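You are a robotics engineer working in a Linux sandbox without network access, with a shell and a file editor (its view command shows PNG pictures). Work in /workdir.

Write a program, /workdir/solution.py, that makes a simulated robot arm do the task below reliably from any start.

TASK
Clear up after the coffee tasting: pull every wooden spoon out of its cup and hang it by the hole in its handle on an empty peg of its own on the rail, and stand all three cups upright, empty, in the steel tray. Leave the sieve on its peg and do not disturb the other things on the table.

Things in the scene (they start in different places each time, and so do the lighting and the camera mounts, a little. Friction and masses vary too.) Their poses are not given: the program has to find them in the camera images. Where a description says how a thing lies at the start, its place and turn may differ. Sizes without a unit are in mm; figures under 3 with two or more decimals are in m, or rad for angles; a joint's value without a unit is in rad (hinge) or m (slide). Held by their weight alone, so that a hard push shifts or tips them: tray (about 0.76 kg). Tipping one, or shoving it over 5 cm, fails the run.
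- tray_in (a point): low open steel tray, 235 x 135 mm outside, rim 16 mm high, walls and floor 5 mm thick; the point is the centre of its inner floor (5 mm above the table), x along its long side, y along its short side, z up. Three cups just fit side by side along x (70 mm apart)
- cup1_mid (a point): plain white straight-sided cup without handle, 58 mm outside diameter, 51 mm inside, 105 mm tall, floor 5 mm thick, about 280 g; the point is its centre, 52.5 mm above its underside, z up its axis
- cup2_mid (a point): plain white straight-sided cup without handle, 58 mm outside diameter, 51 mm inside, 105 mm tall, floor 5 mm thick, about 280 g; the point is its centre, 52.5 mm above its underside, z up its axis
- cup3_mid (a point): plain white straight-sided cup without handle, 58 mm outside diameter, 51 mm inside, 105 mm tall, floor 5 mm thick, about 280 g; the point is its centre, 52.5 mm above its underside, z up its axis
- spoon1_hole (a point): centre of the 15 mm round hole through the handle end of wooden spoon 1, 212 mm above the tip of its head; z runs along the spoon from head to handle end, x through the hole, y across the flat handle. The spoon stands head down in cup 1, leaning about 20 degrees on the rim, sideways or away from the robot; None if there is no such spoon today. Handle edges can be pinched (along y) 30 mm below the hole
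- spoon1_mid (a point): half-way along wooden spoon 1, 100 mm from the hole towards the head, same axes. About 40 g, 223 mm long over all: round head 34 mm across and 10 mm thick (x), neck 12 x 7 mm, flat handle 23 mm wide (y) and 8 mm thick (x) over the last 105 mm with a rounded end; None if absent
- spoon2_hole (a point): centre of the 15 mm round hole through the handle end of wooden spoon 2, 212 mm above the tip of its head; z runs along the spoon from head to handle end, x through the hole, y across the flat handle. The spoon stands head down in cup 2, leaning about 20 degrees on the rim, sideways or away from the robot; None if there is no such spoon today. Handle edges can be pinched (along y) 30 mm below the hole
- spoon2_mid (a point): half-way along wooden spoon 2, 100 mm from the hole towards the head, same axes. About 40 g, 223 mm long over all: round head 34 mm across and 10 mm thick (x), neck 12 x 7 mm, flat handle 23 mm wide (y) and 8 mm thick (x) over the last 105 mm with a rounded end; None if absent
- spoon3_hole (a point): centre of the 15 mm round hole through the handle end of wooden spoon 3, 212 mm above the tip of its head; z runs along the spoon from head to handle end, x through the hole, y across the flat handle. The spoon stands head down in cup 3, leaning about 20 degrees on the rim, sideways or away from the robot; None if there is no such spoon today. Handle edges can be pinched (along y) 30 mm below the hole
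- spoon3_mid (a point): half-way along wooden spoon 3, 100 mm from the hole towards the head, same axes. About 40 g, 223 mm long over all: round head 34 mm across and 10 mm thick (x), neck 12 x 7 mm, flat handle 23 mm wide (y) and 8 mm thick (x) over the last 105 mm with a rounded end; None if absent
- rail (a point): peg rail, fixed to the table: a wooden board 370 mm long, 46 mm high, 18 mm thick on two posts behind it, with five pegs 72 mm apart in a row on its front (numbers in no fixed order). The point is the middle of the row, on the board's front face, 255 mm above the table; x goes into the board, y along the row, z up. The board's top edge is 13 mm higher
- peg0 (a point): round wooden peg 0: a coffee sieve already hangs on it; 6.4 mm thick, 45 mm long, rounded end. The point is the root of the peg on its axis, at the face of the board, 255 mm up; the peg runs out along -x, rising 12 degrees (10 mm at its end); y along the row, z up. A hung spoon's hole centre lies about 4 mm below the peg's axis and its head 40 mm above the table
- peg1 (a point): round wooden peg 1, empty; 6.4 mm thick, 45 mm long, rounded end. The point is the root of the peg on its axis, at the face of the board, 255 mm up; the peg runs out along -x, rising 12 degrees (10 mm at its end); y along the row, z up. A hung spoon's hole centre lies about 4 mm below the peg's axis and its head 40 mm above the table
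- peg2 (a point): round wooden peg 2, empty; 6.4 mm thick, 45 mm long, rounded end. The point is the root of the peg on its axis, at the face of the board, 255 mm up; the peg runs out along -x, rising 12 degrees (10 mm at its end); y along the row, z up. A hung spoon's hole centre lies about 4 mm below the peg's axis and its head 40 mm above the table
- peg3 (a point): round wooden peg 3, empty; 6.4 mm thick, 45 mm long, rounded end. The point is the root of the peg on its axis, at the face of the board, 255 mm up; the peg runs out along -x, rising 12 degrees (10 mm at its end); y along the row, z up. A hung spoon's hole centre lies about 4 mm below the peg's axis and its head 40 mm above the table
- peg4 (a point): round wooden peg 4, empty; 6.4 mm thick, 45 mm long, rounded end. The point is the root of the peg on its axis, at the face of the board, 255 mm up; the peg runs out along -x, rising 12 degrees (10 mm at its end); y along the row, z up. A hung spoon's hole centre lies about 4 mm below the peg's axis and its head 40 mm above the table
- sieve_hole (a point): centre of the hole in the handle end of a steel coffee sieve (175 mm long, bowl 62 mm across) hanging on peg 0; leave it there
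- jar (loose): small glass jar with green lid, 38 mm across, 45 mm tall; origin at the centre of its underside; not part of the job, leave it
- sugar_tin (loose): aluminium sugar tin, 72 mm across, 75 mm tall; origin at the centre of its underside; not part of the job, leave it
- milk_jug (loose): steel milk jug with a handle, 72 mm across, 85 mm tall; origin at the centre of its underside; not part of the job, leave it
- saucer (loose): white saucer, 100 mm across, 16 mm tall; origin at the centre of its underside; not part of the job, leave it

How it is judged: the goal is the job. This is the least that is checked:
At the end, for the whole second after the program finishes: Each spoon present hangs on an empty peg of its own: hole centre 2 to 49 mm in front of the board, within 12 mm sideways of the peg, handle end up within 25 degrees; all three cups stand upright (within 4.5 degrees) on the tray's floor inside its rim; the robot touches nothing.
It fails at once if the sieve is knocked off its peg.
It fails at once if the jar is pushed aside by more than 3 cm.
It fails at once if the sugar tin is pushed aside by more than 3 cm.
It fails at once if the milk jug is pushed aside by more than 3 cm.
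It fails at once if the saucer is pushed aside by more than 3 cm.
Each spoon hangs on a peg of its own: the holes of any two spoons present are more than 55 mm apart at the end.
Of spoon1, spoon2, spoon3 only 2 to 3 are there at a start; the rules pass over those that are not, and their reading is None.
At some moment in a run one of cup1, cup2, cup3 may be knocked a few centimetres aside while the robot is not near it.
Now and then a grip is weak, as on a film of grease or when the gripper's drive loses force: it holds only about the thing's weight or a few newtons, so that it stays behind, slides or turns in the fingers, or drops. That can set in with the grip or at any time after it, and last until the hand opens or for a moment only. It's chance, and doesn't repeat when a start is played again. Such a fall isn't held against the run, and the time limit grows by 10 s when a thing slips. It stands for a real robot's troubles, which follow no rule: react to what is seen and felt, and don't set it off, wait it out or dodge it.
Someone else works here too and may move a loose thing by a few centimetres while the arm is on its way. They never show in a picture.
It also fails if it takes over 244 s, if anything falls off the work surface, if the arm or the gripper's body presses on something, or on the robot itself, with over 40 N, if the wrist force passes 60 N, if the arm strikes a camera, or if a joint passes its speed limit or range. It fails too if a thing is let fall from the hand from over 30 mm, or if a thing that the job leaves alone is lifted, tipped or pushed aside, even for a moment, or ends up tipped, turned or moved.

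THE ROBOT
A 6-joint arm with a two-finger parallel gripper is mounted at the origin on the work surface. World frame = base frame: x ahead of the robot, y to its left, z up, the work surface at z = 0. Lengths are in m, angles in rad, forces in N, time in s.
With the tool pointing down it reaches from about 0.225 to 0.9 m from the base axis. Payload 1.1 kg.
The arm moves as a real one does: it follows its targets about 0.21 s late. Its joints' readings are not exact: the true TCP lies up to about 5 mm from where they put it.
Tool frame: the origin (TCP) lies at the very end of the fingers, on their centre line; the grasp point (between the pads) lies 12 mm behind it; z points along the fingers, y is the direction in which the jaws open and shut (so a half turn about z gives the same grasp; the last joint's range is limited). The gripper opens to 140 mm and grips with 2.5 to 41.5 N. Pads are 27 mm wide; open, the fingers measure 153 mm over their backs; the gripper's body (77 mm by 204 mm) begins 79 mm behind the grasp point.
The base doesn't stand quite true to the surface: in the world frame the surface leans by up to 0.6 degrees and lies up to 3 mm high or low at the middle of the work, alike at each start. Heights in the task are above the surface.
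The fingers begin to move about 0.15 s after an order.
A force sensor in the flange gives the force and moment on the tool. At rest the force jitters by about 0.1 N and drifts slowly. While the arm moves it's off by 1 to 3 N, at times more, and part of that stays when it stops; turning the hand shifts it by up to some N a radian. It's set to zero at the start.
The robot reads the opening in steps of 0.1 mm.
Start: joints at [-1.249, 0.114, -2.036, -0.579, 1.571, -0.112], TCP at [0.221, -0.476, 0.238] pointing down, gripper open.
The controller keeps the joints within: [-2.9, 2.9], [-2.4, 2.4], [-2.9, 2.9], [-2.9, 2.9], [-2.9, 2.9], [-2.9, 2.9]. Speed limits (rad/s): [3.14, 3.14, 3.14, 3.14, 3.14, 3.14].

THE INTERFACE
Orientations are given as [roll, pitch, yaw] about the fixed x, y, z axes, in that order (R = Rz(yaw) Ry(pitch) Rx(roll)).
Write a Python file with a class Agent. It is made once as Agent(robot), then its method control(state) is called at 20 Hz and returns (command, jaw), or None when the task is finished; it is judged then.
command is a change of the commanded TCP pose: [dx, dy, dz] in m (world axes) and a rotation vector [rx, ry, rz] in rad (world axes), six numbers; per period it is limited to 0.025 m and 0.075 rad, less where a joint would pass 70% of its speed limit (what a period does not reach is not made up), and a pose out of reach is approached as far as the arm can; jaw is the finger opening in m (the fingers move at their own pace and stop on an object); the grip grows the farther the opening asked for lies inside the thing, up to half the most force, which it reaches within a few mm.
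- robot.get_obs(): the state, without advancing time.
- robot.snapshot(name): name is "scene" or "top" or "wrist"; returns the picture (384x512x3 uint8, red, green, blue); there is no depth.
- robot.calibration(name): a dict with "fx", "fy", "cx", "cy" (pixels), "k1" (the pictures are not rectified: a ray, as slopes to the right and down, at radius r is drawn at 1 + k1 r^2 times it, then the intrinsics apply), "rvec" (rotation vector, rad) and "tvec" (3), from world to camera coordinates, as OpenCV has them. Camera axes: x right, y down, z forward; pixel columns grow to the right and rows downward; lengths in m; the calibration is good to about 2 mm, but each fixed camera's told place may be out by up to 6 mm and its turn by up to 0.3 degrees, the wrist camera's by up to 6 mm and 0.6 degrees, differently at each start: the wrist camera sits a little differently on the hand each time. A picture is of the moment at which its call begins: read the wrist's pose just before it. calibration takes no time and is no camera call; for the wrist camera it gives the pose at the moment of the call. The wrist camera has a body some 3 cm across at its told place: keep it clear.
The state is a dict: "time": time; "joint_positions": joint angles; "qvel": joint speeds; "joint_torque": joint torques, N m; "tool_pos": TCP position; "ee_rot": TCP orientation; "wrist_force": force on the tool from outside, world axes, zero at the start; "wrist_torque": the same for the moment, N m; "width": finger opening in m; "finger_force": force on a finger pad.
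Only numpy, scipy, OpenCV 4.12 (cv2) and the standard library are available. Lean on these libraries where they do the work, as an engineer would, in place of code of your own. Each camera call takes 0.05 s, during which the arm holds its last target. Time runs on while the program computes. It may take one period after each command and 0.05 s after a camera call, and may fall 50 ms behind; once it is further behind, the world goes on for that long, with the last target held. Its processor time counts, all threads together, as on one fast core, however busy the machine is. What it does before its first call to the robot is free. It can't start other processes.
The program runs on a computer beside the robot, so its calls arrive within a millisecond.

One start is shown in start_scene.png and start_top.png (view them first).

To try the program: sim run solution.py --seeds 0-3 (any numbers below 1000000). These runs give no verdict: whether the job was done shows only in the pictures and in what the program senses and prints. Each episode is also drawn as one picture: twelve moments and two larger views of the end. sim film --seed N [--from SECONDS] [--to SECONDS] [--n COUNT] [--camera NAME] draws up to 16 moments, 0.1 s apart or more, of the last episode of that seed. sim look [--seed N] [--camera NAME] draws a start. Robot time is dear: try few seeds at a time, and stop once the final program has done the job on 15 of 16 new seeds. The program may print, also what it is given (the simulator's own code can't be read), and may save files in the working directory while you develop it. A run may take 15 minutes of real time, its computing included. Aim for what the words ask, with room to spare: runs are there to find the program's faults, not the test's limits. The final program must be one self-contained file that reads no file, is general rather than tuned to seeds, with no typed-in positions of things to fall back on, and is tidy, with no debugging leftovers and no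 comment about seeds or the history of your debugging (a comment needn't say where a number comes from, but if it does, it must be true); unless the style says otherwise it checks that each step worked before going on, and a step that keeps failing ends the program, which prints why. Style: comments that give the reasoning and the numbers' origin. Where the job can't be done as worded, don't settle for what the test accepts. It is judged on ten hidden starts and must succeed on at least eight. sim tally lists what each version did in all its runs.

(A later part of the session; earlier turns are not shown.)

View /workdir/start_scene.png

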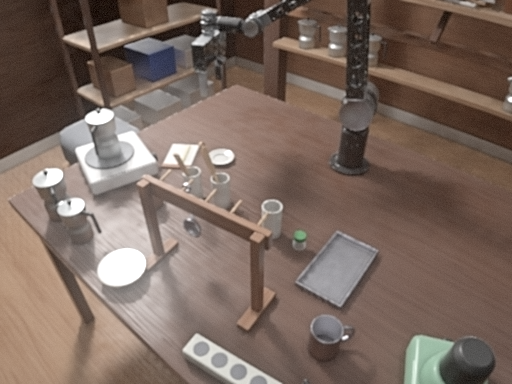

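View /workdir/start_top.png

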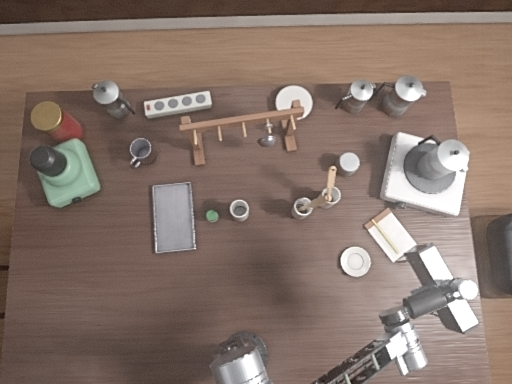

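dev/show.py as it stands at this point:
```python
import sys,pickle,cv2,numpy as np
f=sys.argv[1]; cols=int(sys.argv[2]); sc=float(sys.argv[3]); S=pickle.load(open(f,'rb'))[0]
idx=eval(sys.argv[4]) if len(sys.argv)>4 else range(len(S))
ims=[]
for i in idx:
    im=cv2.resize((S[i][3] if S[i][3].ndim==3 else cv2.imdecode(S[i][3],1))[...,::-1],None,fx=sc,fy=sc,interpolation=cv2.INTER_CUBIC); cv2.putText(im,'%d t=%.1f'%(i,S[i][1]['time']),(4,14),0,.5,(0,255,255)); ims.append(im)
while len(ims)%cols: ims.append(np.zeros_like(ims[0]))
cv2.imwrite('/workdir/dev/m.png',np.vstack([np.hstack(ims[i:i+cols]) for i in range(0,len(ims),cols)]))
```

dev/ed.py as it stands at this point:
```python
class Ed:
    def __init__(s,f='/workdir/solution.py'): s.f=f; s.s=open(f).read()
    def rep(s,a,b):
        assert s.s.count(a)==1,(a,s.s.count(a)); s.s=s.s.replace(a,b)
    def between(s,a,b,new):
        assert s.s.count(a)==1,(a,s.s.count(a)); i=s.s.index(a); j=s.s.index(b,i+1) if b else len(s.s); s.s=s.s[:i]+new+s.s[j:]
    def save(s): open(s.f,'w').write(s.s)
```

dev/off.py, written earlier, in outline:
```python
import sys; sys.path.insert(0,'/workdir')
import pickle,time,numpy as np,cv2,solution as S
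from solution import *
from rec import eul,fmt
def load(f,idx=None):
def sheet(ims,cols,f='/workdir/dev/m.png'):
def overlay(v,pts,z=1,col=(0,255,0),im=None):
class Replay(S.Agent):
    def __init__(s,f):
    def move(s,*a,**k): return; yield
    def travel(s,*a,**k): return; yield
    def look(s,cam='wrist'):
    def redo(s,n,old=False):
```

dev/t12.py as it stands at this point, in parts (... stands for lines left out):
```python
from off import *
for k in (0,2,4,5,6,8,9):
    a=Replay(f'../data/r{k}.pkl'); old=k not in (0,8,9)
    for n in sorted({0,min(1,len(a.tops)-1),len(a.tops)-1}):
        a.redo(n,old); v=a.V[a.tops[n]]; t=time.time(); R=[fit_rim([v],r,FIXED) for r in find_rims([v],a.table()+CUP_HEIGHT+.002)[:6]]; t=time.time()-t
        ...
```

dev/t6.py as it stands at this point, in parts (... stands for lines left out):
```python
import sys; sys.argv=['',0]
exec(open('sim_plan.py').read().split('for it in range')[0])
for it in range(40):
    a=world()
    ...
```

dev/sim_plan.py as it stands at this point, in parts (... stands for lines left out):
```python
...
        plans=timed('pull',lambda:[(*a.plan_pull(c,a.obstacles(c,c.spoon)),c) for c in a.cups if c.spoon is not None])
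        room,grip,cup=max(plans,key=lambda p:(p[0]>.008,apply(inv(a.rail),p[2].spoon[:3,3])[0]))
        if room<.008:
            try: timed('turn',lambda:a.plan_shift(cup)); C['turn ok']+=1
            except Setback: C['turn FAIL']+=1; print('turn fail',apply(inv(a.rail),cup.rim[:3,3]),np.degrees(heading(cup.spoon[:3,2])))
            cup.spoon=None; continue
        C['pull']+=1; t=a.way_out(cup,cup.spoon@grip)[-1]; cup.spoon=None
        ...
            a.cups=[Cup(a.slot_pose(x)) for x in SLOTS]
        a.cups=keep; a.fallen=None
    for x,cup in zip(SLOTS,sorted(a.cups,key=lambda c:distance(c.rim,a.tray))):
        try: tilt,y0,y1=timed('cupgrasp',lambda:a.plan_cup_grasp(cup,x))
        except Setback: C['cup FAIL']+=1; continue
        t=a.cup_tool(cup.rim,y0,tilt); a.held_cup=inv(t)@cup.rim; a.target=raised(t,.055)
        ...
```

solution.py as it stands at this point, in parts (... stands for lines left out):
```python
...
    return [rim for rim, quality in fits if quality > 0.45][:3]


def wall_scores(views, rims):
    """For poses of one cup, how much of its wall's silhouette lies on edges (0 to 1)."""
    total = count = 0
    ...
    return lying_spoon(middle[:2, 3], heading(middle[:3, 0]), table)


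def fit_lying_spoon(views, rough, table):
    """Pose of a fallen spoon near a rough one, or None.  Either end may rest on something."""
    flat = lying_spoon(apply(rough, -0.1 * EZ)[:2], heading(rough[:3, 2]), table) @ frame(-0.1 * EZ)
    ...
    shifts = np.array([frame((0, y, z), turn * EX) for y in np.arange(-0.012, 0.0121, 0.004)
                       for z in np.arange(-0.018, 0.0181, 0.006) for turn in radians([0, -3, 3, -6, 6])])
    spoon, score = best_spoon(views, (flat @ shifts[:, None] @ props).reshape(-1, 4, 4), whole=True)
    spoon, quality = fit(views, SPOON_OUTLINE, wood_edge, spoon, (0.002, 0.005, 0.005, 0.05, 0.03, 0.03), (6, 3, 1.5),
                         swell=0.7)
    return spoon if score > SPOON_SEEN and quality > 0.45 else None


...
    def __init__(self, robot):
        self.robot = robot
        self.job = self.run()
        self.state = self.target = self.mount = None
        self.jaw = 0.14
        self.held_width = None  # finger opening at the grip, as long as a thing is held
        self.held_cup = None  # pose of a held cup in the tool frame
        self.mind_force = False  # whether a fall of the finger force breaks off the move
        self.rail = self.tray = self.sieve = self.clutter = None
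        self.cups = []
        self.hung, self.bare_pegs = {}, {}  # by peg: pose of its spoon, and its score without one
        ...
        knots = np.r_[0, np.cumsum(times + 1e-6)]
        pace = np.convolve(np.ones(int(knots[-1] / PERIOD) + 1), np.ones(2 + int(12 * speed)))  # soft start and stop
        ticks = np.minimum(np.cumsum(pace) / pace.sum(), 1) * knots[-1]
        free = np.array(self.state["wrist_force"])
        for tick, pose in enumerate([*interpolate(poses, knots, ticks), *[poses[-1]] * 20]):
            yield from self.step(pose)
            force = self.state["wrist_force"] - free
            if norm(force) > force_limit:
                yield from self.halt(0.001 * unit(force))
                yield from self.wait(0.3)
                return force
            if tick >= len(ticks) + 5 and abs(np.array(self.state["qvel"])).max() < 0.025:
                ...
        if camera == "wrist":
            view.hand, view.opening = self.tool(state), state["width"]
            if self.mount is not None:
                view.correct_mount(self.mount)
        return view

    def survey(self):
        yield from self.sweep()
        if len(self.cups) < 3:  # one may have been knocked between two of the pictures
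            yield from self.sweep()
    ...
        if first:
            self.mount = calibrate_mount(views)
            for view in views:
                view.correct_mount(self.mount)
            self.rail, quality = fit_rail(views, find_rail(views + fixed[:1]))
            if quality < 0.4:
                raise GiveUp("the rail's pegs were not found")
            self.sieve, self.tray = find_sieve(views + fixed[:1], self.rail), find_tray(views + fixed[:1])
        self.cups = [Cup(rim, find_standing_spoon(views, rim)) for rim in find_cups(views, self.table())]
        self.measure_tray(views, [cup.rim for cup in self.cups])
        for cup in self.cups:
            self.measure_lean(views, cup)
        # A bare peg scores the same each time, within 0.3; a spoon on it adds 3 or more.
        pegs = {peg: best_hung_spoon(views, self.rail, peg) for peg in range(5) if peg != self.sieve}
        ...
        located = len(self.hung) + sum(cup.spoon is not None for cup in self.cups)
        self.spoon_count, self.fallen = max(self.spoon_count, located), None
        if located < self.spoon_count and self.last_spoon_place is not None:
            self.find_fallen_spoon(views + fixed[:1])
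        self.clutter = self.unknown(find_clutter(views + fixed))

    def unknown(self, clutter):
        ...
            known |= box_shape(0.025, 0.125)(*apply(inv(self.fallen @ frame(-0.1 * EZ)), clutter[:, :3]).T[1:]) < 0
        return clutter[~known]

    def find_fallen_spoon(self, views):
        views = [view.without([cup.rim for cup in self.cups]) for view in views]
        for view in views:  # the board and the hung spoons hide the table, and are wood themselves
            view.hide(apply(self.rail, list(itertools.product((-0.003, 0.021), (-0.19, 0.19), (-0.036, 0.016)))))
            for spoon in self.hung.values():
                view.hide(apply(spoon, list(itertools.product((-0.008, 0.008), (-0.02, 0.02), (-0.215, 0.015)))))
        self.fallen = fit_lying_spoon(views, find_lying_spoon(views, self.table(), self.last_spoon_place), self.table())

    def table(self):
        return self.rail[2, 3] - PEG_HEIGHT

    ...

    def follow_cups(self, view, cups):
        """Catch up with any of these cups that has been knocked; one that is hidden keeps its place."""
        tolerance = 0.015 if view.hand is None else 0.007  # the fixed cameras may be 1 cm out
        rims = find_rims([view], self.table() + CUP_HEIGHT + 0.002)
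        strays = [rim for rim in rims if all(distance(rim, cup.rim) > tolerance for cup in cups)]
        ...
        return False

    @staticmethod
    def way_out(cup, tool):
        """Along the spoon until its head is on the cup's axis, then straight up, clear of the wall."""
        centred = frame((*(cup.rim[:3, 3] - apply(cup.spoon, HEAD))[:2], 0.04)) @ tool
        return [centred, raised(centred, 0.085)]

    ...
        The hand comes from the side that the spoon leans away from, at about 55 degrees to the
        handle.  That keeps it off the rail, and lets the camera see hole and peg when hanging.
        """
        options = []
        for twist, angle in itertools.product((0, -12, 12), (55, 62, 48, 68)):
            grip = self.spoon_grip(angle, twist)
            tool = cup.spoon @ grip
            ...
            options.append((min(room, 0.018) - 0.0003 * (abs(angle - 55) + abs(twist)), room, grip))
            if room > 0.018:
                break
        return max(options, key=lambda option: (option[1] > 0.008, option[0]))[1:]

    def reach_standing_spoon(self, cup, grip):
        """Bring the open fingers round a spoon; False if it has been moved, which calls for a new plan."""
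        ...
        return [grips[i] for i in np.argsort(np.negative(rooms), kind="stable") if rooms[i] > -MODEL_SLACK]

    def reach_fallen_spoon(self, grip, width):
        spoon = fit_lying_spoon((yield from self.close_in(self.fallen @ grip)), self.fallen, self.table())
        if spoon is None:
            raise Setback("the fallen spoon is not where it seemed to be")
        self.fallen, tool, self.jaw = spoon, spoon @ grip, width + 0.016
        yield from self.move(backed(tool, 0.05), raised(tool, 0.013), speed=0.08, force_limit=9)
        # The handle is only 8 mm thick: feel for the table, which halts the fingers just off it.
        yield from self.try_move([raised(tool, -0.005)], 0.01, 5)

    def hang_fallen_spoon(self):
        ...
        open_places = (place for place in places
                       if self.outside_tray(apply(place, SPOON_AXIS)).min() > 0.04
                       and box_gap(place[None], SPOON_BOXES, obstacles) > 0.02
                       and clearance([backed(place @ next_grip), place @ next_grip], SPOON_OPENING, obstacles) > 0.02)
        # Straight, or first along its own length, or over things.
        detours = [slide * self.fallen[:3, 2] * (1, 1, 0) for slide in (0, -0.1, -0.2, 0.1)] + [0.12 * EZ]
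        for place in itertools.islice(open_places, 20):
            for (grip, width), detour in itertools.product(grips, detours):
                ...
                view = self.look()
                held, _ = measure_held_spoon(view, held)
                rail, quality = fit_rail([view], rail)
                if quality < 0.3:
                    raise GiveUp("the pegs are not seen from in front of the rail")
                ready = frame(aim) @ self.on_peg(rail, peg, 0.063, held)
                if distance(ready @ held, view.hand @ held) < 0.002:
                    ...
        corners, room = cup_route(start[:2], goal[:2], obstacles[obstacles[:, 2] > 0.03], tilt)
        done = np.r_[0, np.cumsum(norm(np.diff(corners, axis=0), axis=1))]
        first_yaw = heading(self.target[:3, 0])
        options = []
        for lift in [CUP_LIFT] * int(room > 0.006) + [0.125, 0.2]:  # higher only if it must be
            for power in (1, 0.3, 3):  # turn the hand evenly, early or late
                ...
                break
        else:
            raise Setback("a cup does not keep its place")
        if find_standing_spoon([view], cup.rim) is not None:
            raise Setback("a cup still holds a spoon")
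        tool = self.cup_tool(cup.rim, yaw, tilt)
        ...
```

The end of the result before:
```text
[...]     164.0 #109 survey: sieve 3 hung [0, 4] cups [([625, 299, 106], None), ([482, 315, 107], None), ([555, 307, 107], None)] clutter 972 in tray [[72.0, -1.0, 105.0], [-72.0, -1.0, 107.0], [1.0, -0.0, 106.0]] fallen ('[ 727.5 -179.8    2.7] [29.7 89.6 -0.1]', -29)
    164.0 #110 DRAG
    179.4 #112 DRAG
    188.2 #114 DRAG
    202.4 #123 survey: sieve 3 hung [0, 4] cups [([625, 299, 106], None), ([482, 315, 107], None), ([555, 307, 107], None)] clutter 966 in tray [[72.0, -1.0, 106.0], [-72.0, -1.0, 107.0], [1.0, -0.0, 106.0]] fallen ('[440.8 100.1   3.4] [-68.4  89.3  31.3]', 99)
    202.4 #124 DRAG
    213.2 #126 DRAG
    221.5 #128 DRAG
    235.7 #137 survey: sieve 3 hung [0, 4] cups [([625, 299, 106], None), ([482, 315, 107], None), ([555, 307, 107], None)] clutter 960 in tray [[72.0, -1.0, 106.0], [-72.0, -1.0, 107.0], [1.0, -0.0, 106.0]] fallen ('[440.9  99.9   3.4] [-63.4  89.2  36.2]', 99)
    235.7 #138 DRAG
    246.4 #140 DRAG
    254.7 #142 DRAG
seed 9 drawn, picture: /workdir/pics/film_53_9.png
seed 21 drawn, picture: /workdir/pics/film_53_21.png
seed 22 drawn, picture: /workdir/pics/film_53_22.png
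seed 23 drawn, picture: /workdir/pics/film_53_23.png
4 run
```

```bash
cd /workdir; sim film --seed 23 --from 89 --to 104 --n 16 --camera wrist; sim film --seed 23 --from 25 --to 33 --n 12 --camera wrist; awk '$1>133 && $1<142' data/r9.txt | cut -c1-150; cd dev; python3 show.py ../data/r9.pkl 2 1.3 "[91,92,95,96]"
```

```text
picture: /workdir/pics/part_4_23.png
picture: /workdir/pics/part_5_23.png
133.2 #87 move v 0.4 lim 25 maxF 2.1 stop None err [1.  0.7 0.8] ff 0.0 w 139.7
133.2 #89 fit_rim [349.5 294.2 106.3] [ 0.  0. -0.] q 0.92
133.2 #89 fit_rim [491.6 311.  106.7] [-0. -0. -0.] q 0.86
133.2 #89 fit_rim [420.5 301.8 106.2] [ 0.  0. -0.] q 0.92
133.2 #89 fit_rim [ 819.4 -252.9  103.9] [0. 0. 0.] q 0.30
133.2 #89 fit_rim [805.8 268.2 104.9] [-0.  0.  0.] q 0.29
133.2 #89 best_spoon [354.9 242.  207.7] [ -0.  17. -84.] q 1.04
133.2 #89 best_spoon [549.8 329.9 205. ] [-0. 22. 18.] q 1.00
133.2 #89 best_spoon [360.  292.3 204.5] [  -0.   22. -171.] q 0.89
133.2 #89 fit_tray [419.5 303.    0.2] [-0.   0.   7.1] q 0.99
133.2 #89 fit_tray [419.6 302.2   1.1] [-0.  -0.   7.1] q 0.99
133.2 #89 best_spoon [ 677.4 -194.6  254.6] [-0.1 -0.   4.7] q 7.77
133.2 #89 best_spoon [ 662.8 -123.6  256.3] [-0.1 -0.   4.7] q -0.14
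133.2 #89 best_spoon [665.6 -51.1 254.4] [-0.1 -0.   4.7] q 7.93
133.2 #89 best_spoon [671.3  93.9 250.5] [-0.1 -0.   4.7] q 0.21
133.2 #89 best_spoon [844.4 -80.1   1.6] [ 6. 90.  0.] q 8.80
133.2 #89 survey: sieve 3 hung [0, 2] cups [([349, 294, 106], None), ([492, 311, 107], None), ([420, 302, 106], None)] clutter 968 in tray [[-71.0, -0
133.2 #90 DRAG
136.4 #90 move v 0.4 lim 25 maxF 3.8 stop None err [-0.  -1.6  2.1] ff 0.0 w 55.0
137.4 #91 move v 0.2 lim 25 maxF 1.1 stop None err [ 0.2 -1.7  1.7] ff 0.0 w 55.0
137.4 #92 best_spoon [827.8 -84.8  13.6] [ 7. 90.  0.] q 8.87
138.7 #92 move v 0.08 lim 9 maxF 1.4 stop None err [-0.4 -0.6  1.2] ff 0.0 w 50.0
140.9 #92 move v 0.01 lim 5 maxF 1.4 stop None err [ 0.2 -0.7  0.9] ff 0.0 w 50.0
```

View /workdir/pics/part_4_23.png

View /workdir/pics/part_5_23.png

View /workdir/dev/m.png

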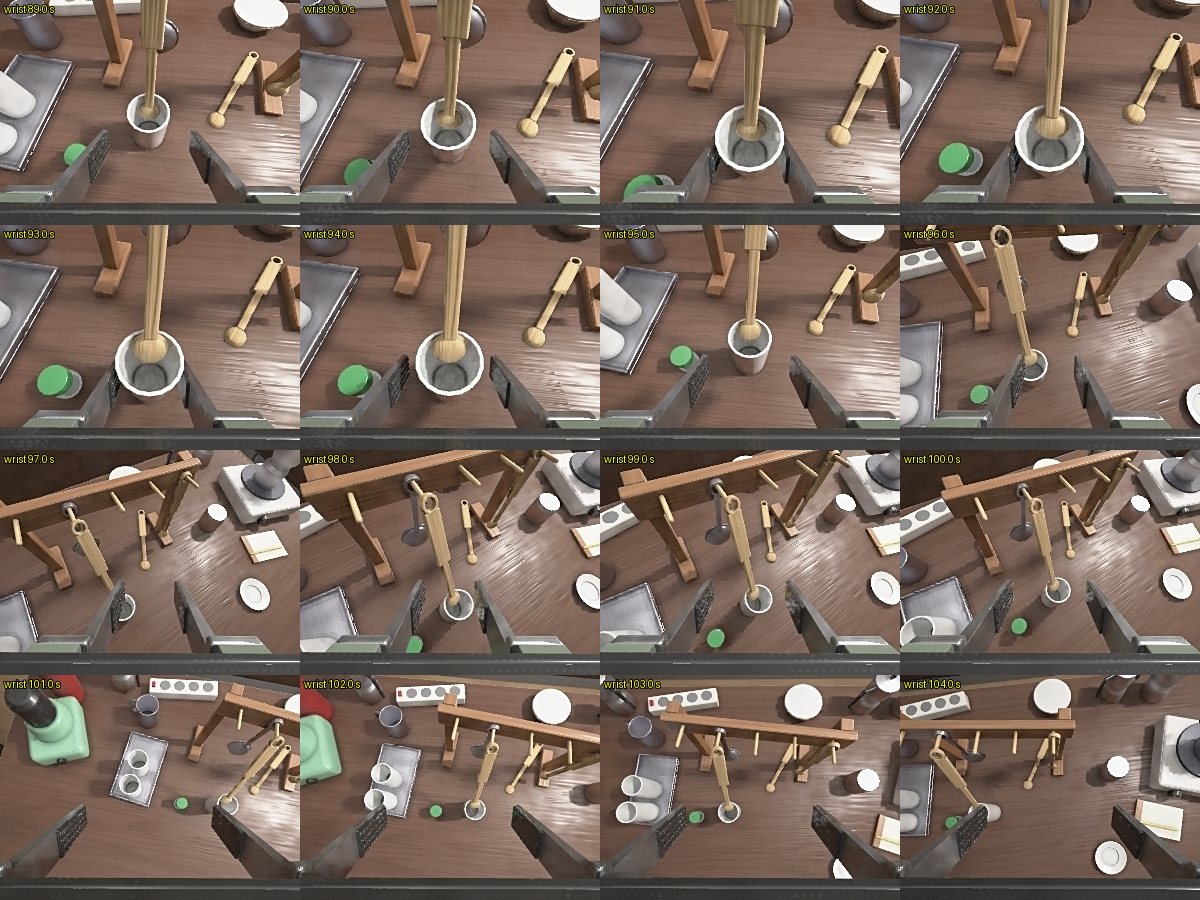

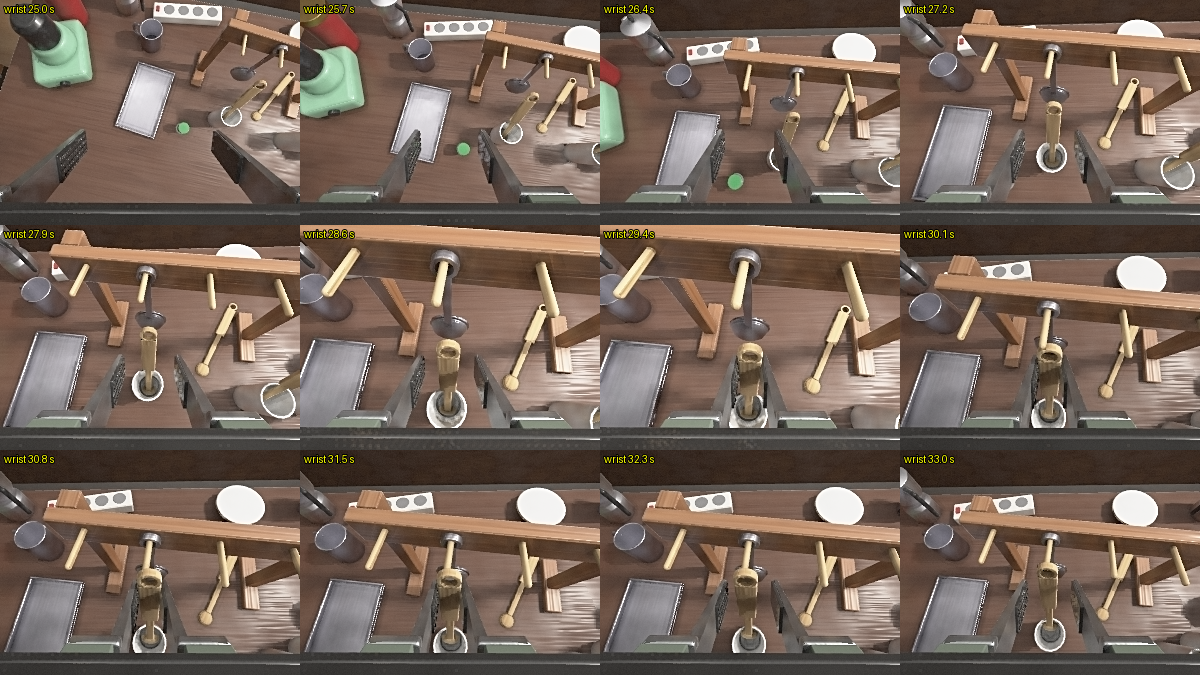

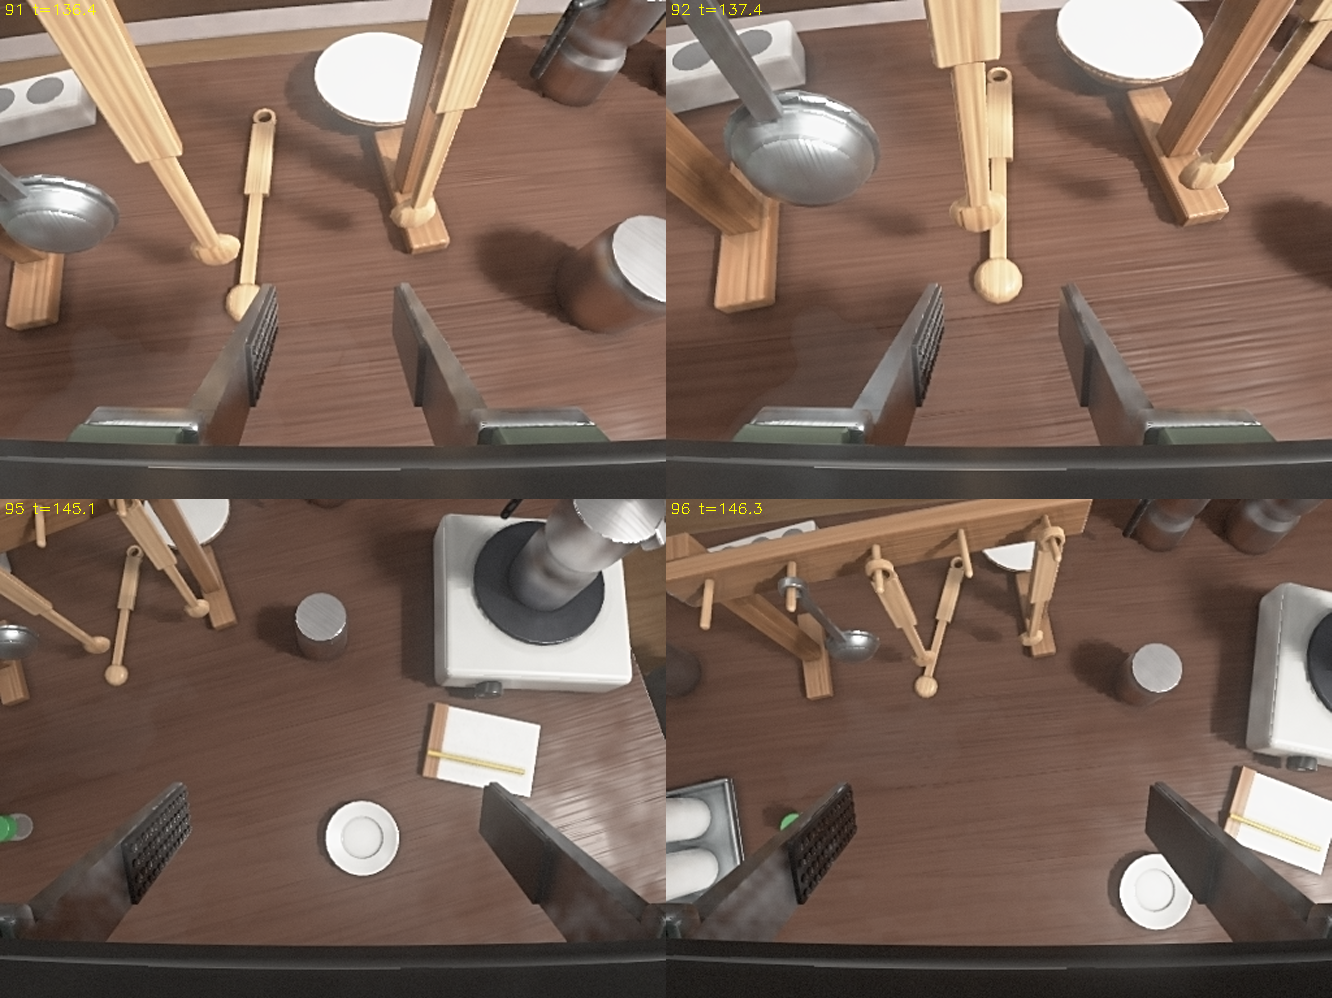

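```bash
cd /workdir && python3 - <<'E'
import sys,re; sys.path.insert(0,'dev')
from ed import Ed
e=Ed()
# the rising spoon must miss the pegs
e.rep('''        options = []
        for twist, angle in itertools.product((0, -12, 12), (55, 62, 48, 68)):''','''        rising = densify([cup.spoon, *self.way_out(cup, cup.spoon)], 6)
        overhead = box_gap(rising, SPOON_BOXES, obstacles[obstacles[:, 2] > 0.22])  # the pegs and what hangs on them
        options = []
        for twist, angle in itertools.product((0, -12, 12), (55, 62, 48, 68)):''')
e.rep('''        return max(options, key=lambda option: (option[1] > 0.008, option[0]))[1:]
''','''        _, room, grip = max(options, key=lambda option: (option[1] > 0.008, option[0]))
        return min(room, overhead - 0.003), grip
''')
e.rep('''    def way_out(cup, tool):
        """Along the spoon until its head is on the cup's axis, then straight up, clear of the wall."""
        centred = frame((*(cup.rim[:3, 3] - apply(cup.spoon, HEAD))[:2], 0.04)) @ tool''','''    def way_out(cup, start):
        """Along the spoon until its head is on the cup's axis, then straight up, clear of the wall."""
        centred = frame((*(cup.rim[:3, 3] - apply(cup.spoon, HEAD))[:2], 0.04)) @ start''')
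# force baseline survives a contact
e.rep('''        free = np.array(self.state["wrist_force"])
''','''        # The sensor drifts, so force counts from the start of the move, unless that starts in a contact.
        free = np.array(self.state["wrist_force"]) if self.force_before_contact is None else self.force_before_contact
        force_limit, self.force_before_contact = max(force_limit, norm(self.state["wrist_force"] - free) + 3), None
''')
e.rep('''                yield from self.halt(0.001 * unit(force))
''','''                self.force_before_contact = free
                yield from self.halt(0.001 * unit(force))
''')
e.rep('''        self.rail = self.tray = self.sieve''','''        self.force_before_contact = None
        self.rail = self.tray = self.sieve''')
e.rep("self.state = self.target = self.mount = None","self.state = self.target = None\n        self.mount, self.top_mount = None, np.eye(4)  # corrections of the cameras' told poses")
# top camera
e.rep('''                view.correct_mount(self.mount)
        return view
''','''                view.correct_mount(self.mount)
        elif camera == "top":
            view.pose = self.top_mount @ view.pose
        return view
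''')
e.rep('''        self.measure_tray(views, [cup.rim for cup in self.cups])
        for cup in self.cups:
''','''        if first:
            self.top_mount = calibrate_top(fixed[::2], [cup.rim for cup in self.cups])
        self.measure_tray(views, [cup.rim for cup in self.cups])
        for cup in self.cups:
''')
e.rep('''def wall_scores(''','''def calibrate_top(views, rims):
    """Shift of the top camera that makes it see the cups where the wrist camera does."""
    misses = [(rim - seen)[:3, 3] for view in views for rim in rims[:1] for seen in find_rims([view], rim[2, 3])]
    return misses


def wall_scores(''')
e.between("    misses = [(rim - seen)","def wall_scores",'''    seen = [rim for view in views for rim in find_rims([view], rims[0][2, 3])] if rims else []
    misses = [(a - b)[:3, 3] * (1, 1, 0) for a in rims for b in seen if distance(a, b) < 0.025]
    return frame(np.median(misses, axis=0)) if misses else np.eye(4)


''')
e.rep("tolerance = 0.015 if view.hand is None else 0.007  # the fixed cameras may be 1 cm out","tolerance = 0.016 if view.hand is None else 0.007  # the top camera is the coarser one")
e.rep('''        if find_standing_spoon([view], cup.rim) is not None:''','''        if self.stands_in_tray(cup) and distance(cup.rim, self.slot_pose(slot)) < 0.006:
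            return  # seen from near by, it is in its place already
        if find_standing_spoon([view], cup.rim) is not None:''')
# fallen spoon
e.between("    def find_fallen_spoon(","    def table(self)",'''    def open_table(self, views):
        """The views without the things that hide the table; board and hung spoons are wood themselves."""
        views = [view.without([cup.rim for cup in self.cups]) for view in views]
        for view in views:
            view.hide(apply(self.rail, list(itertools.product((-0.003, 0.021), (-0.19, 0.19), (-0.036, 0.016)))))
            for spoon in self.hung.values():
                view.hide(apply(spoon, list(itertools.product((-0.008, 0.008), (-0.02, 0.02), (-0.215, 0.015)))))
        return views

''')
e.rep('''            self.find_fallen_spoon(views + fixed[:1])
''','''            clear = self.open_table(views + fixed[:1])
            rough = find_lying_spoon(clear, self.table(), self.last_spoon_place)
            self.fallen = fit_lying_spoon(clear, rough, self.table())
''')
e.rep('''        spoon = fit_lying_spoon((yield from self.close_in(self.fallen @ grip)), self.fallen, self.table())
''','''        views = self.open_table((yield from self.close_in(self.fallen @ grip)))
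        spoon, quality = fit_spoon_on_table(views, self.fallen)
''')
e.rep('''        if spoon is None:
            raise Setback("the fallen spoon is not where''','''        if quality < 0.3:
            raise Setback("the fallen spoon is not where''')
e.rep('''    spoon, quality = fit(views, SPOON_OUTLINE, wood_edge, spoon, (0.002, 0.005, 0.005, 0.05, 0.03, 0.03), (6, 3, 1.5),
                         swell=0.7)
''','''    spoon, quality = fit_spoon_on_table(views, spoon)
''')
e.rep('''def fit_lying_spoon(''','''def fit_spoon_on_table(views, prior):
    return fit(views, SPOON_OUTLINE, wood_edge, prior, (0.001, 0.005, 0.005, 0.05, 0.01, 0.03), (8, 4, 1.5), swell=0.7)


def fit_lying_spoon(''')
e.s=e.s.replace("def fit_lying_spoon(","def confirm_lying_spoon(").replace("self.fallen = fit_lying_spoon(","self.fallen = confirm_lying_spoon(").replace("fit_spoon_on_table","fit_lying_spoon")
e.rep("yield from self.try_move([raised(tool, -0.005)], 0.01, 5)","yield from self.try_move([raised(tool, -0.012)], 0.012, 5)")
e.rep('''SPOON_OPENING, obstacles) > 0.02)
''','''SPOON_OPENING, obstacles) > 0.02
                       and self.plan_hanging(place @ next_grip, inv(next_grip), self.fallen)[0] > 0.009)
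''')
e.save()
E
cd dev; cat > t14.py <<'E'
from off import *
for k in list(range(13,23)):
    a=Replay(f'../data/r{k}.pkl'); a.redo(0); o=a.top_mount; a.redo(len(a.tops)-1); v=copy.copy(a.V[a.tops[-1]+6]); v.pose=o@v.pose
    R=find_rims([v],a.table()+.107); print(k,o[:2,3]*1e3,'end misses',[round(min(distance(r,c.rim) for r in R)*1e3) for c in a.cups])
a=Replay('../data/r9.pkl'); a.redo(0); a.last_spoon_place=np.array([.63,-.05,.23]); a.redo(4); print(fmt(a.fallen)); s,q=fit_lying_spoon(a.open_table(a.V[91:93]),a.fallen); print(fmt(s),q,apply(s,HEAD)*1e3,apply(a.fallen,HEAD)*1e3)
t=time.time(); print(fmt(a.plan_drag(a.lying_grip(80,-.035),a.obstacles(a.fallen))[3]),time.time()-t)
a=Replay('../data/r21.pkl'); a.redo(0); a.last_spoon_place=np.array([.57,-.11,.23]); a.redo(4); print(fmt(a.fallen))
t=time.time(); print(fmt(a.plan_drag(a.lying_grip(80,-.035),a.obstacles(a.fallen))[3]),time.time()-t)
E
python3 t14.py; python3 - <<'E'
from ed import Ed
e=Ed('sim_plan.py')
e.rep("try: timed('turn',lambda:a.plan_shift(cup)); C['turn ok']+=1\n            except Setback: C['turn FAIL']+=1; print(","if timed('turn',lambda:a.plan_shift(cup)): C['turn ok']+=1\n            else: C['turn FAIL']+=1; print(")
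e.rep("tilt,y0,y1=timed","_,tilt,y0,y1=timed")
e.save()
E
for i in 1 4 5; do python3 -W ignore sim_plan.py $i .095 > /tmp/p$i.txt 2>&1 & done; wait; cat /tmp/p[145].txt | grep -v "^tilt"
```

```text
13 [-5.8 -7.3] end misses [72, 2, 3]
14 [-2.1 -5.4] end misses [5, 4, 5]
15 [-3.3 -1.3] end misses [7, 6, 6]
16 [2.9 3.1] end misses [4, 75, 3]
17 [ 4.8 -6.2] end misses [4, 4, 2]
18 [-2.2 -3.9] end misses [4, 3, 3]
19 [-4.1 -7.2] end misses [3, 3, 3]
20 [-4.7  2.6] end misses [4, 4, 4]
21 [-8.3 -7.9] end misses [4, 5, 4]
22 [ 3.5 -1.3] end misses [4, 74, 5]
[840.3 -82.3   3. ] [176.   89.7 169. ]
[839.1 -83.    2.1] [-169.9   89.5 -176.9] 0.92352754 [645.5 -59.5   3.9] [646.8 -58.4   4.1]
[510.  -86.6   1.6] [60. 90.  0.] 0.8136129379272461
[ 753.6 -216.5    1.3] [-172.4   89.7  157.2]
[ 412.5 -188.4    1. ] [112.  90.   0.] 1.463214635848999
high [ 476.6 -160.1] rail [-189.  -174.5 -150. ] tilt 24 [  2. -39.] route 0.017 slot [610.4 253.6] low 0.001
open NONE [ -62.    98.3 -251. ] [ h 122 sieve 2 hung [3, 0] opts 0
open NONE [-223.6 -118.  -251. ] [ h -135 sieve 0 hung [1, 2] opts 26
rail NONE [  14.4   -0.  -251. ] [ h -7 sieve 0 hung [1, 2] opts 1
pull 71
turn ok 4
('carry', '0.13', np.True_, np.True_) 74
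('carry', '0.27', np.True_, np.True_) 1
('hang', 'ok', 'high') 9
('hang', 'ok', 'low') 62
('open', 'cups in tray', 'direct') 5
('open', 'cups in tray', 'drag') 14
('open', 'cups in tray', 'none') 2
('open', 'cups out', 'direct') 4
('rail', 'cups in tray', 'drag') 24
('rail', 'cups in tray', 'none') 1
{'pull': '0.05/0.26', 'hang': '0.06/0.09', 'fallen none': '0.14/2.20', 'fallen drag': '0.42/0.97', 'cupgrasp': '0.04/0.16', 'carry': '0.11/0.31', 'turn': '0.93/1.34', 'fallen direct': '0.06/0.08'}
open NONE [-244.   210.2 -251. ] [ h -12 sieve 2 hung [0, 1] opts 17
rail NONE [  27.  -72. -251.] [17. h -8 sieve 2 hung [0, 1] opts 0
high [ 402.  -384.4] rail [-193.9 -409.7 -150. ] tilt 24 [ -6.1 -27.9] route 0.015 slot [609.1 254. ] low 0.001
rail NONE [  16.   72. -251.] [21. h -14 sieve 4 hung [0, 3] opts 0
high [ 474.7 -341.8] rail [-202.  -355.4 -150. ] tilt 24 [  7.2 -20.2] route 0.023 slot [532.6 250. ] low 0.001
high [ 531.7 -356.7] rail [-126.  -399.4 -150. ] tilt 12 [2.4 5.8] route 0.020 slot [503.6 274.4] low 0.003
pull 69
turn ok 6
('carry', '0.13', np.True_, np.True_) 72
('carry', '0.20', np.True_, np.True_) 1
('carry', '0.27', np.True_, np.True_) 2
('hang', 'ok', 'high') 5
('hang', 'ok', 'low') 64
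('open', 'cups in tray', 'direct') 6
('open', 'cups in tray', 'drag') 15
('open', 'cups in tray', 'none') 1
('open', 'cups out', 'direct') 2
('open', 'cups out', 'drag') 1
('rail', 'cups in tray', 'drag') 23
('rail', 'cups in tray', 'none') 2
{'pull': '0.06/0.17', 'hang': '0.06/0.09', 'fallen none': '0.14/2.48', 'fallen drag': '0.52/2.54', 'cupgrasp': '0.04/0.12', 'carry': '0.11/0.29', 'fallen direct': '0.05/0.07', 'turn': '0.10/0.14'}
high [ 411.2 -230.9] rail [-248.1 -212.8 -150. ] tilt 24 [  5.8 -44.8] route 0.015 slot [616.2 245.3] low 0.001
open NONE [ -38.6   54.1 -251. ] [ h 118 sieve 4 hung [2, 3] opts 0
high [ 471.1 -291.2] rail [-204.1 -265.8 -150. ] tilt 24 [ 6.4 -7.2] route 0.034 slot [557.1 248.5] low 0.000
high [ 510.1 -379.7] rail [-101.3 -371.3 -150. ] tilt 12 [-2.4  6.3] route 0.017 slot [541.3 301.5] low -0.003
rail NONE [  17.5  -72.  -251. ] [ h -17 sieve 3 hung [2, 1] opts 0
pull 65
turn ok 10
('carry', '0.13', np.True_, np.True_) 72
('carry', '0.20', np.True_, np.True_) 1
('carry', '0.27', np.True_, np.True_) 2
('hang', 'ok', 'high') 10
('hang', 'ok', 'low') 55
('open', 'cups in tray', 'direct') 8
('open', 'cups in tray', 'drag') 13
('open', 'cups in tray', 'none') 1
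('open', 'cups out', 'direct') 3
('rail', 'cups in tray', 'drag') 24
('rail', 'cups in tray', 'none') 1
{'pull': '0.06/0.19', 'hang': '0.06/0.10', 'turn': '0.40/0.85', 'fallen none': '0.07/1.40', 'fallen drag': '0.54/1.54', 'cupgrasp': '0.04/0.14', 'carry': '0.11/0.38', 'fallen direct': '0.05/0.06'}
```

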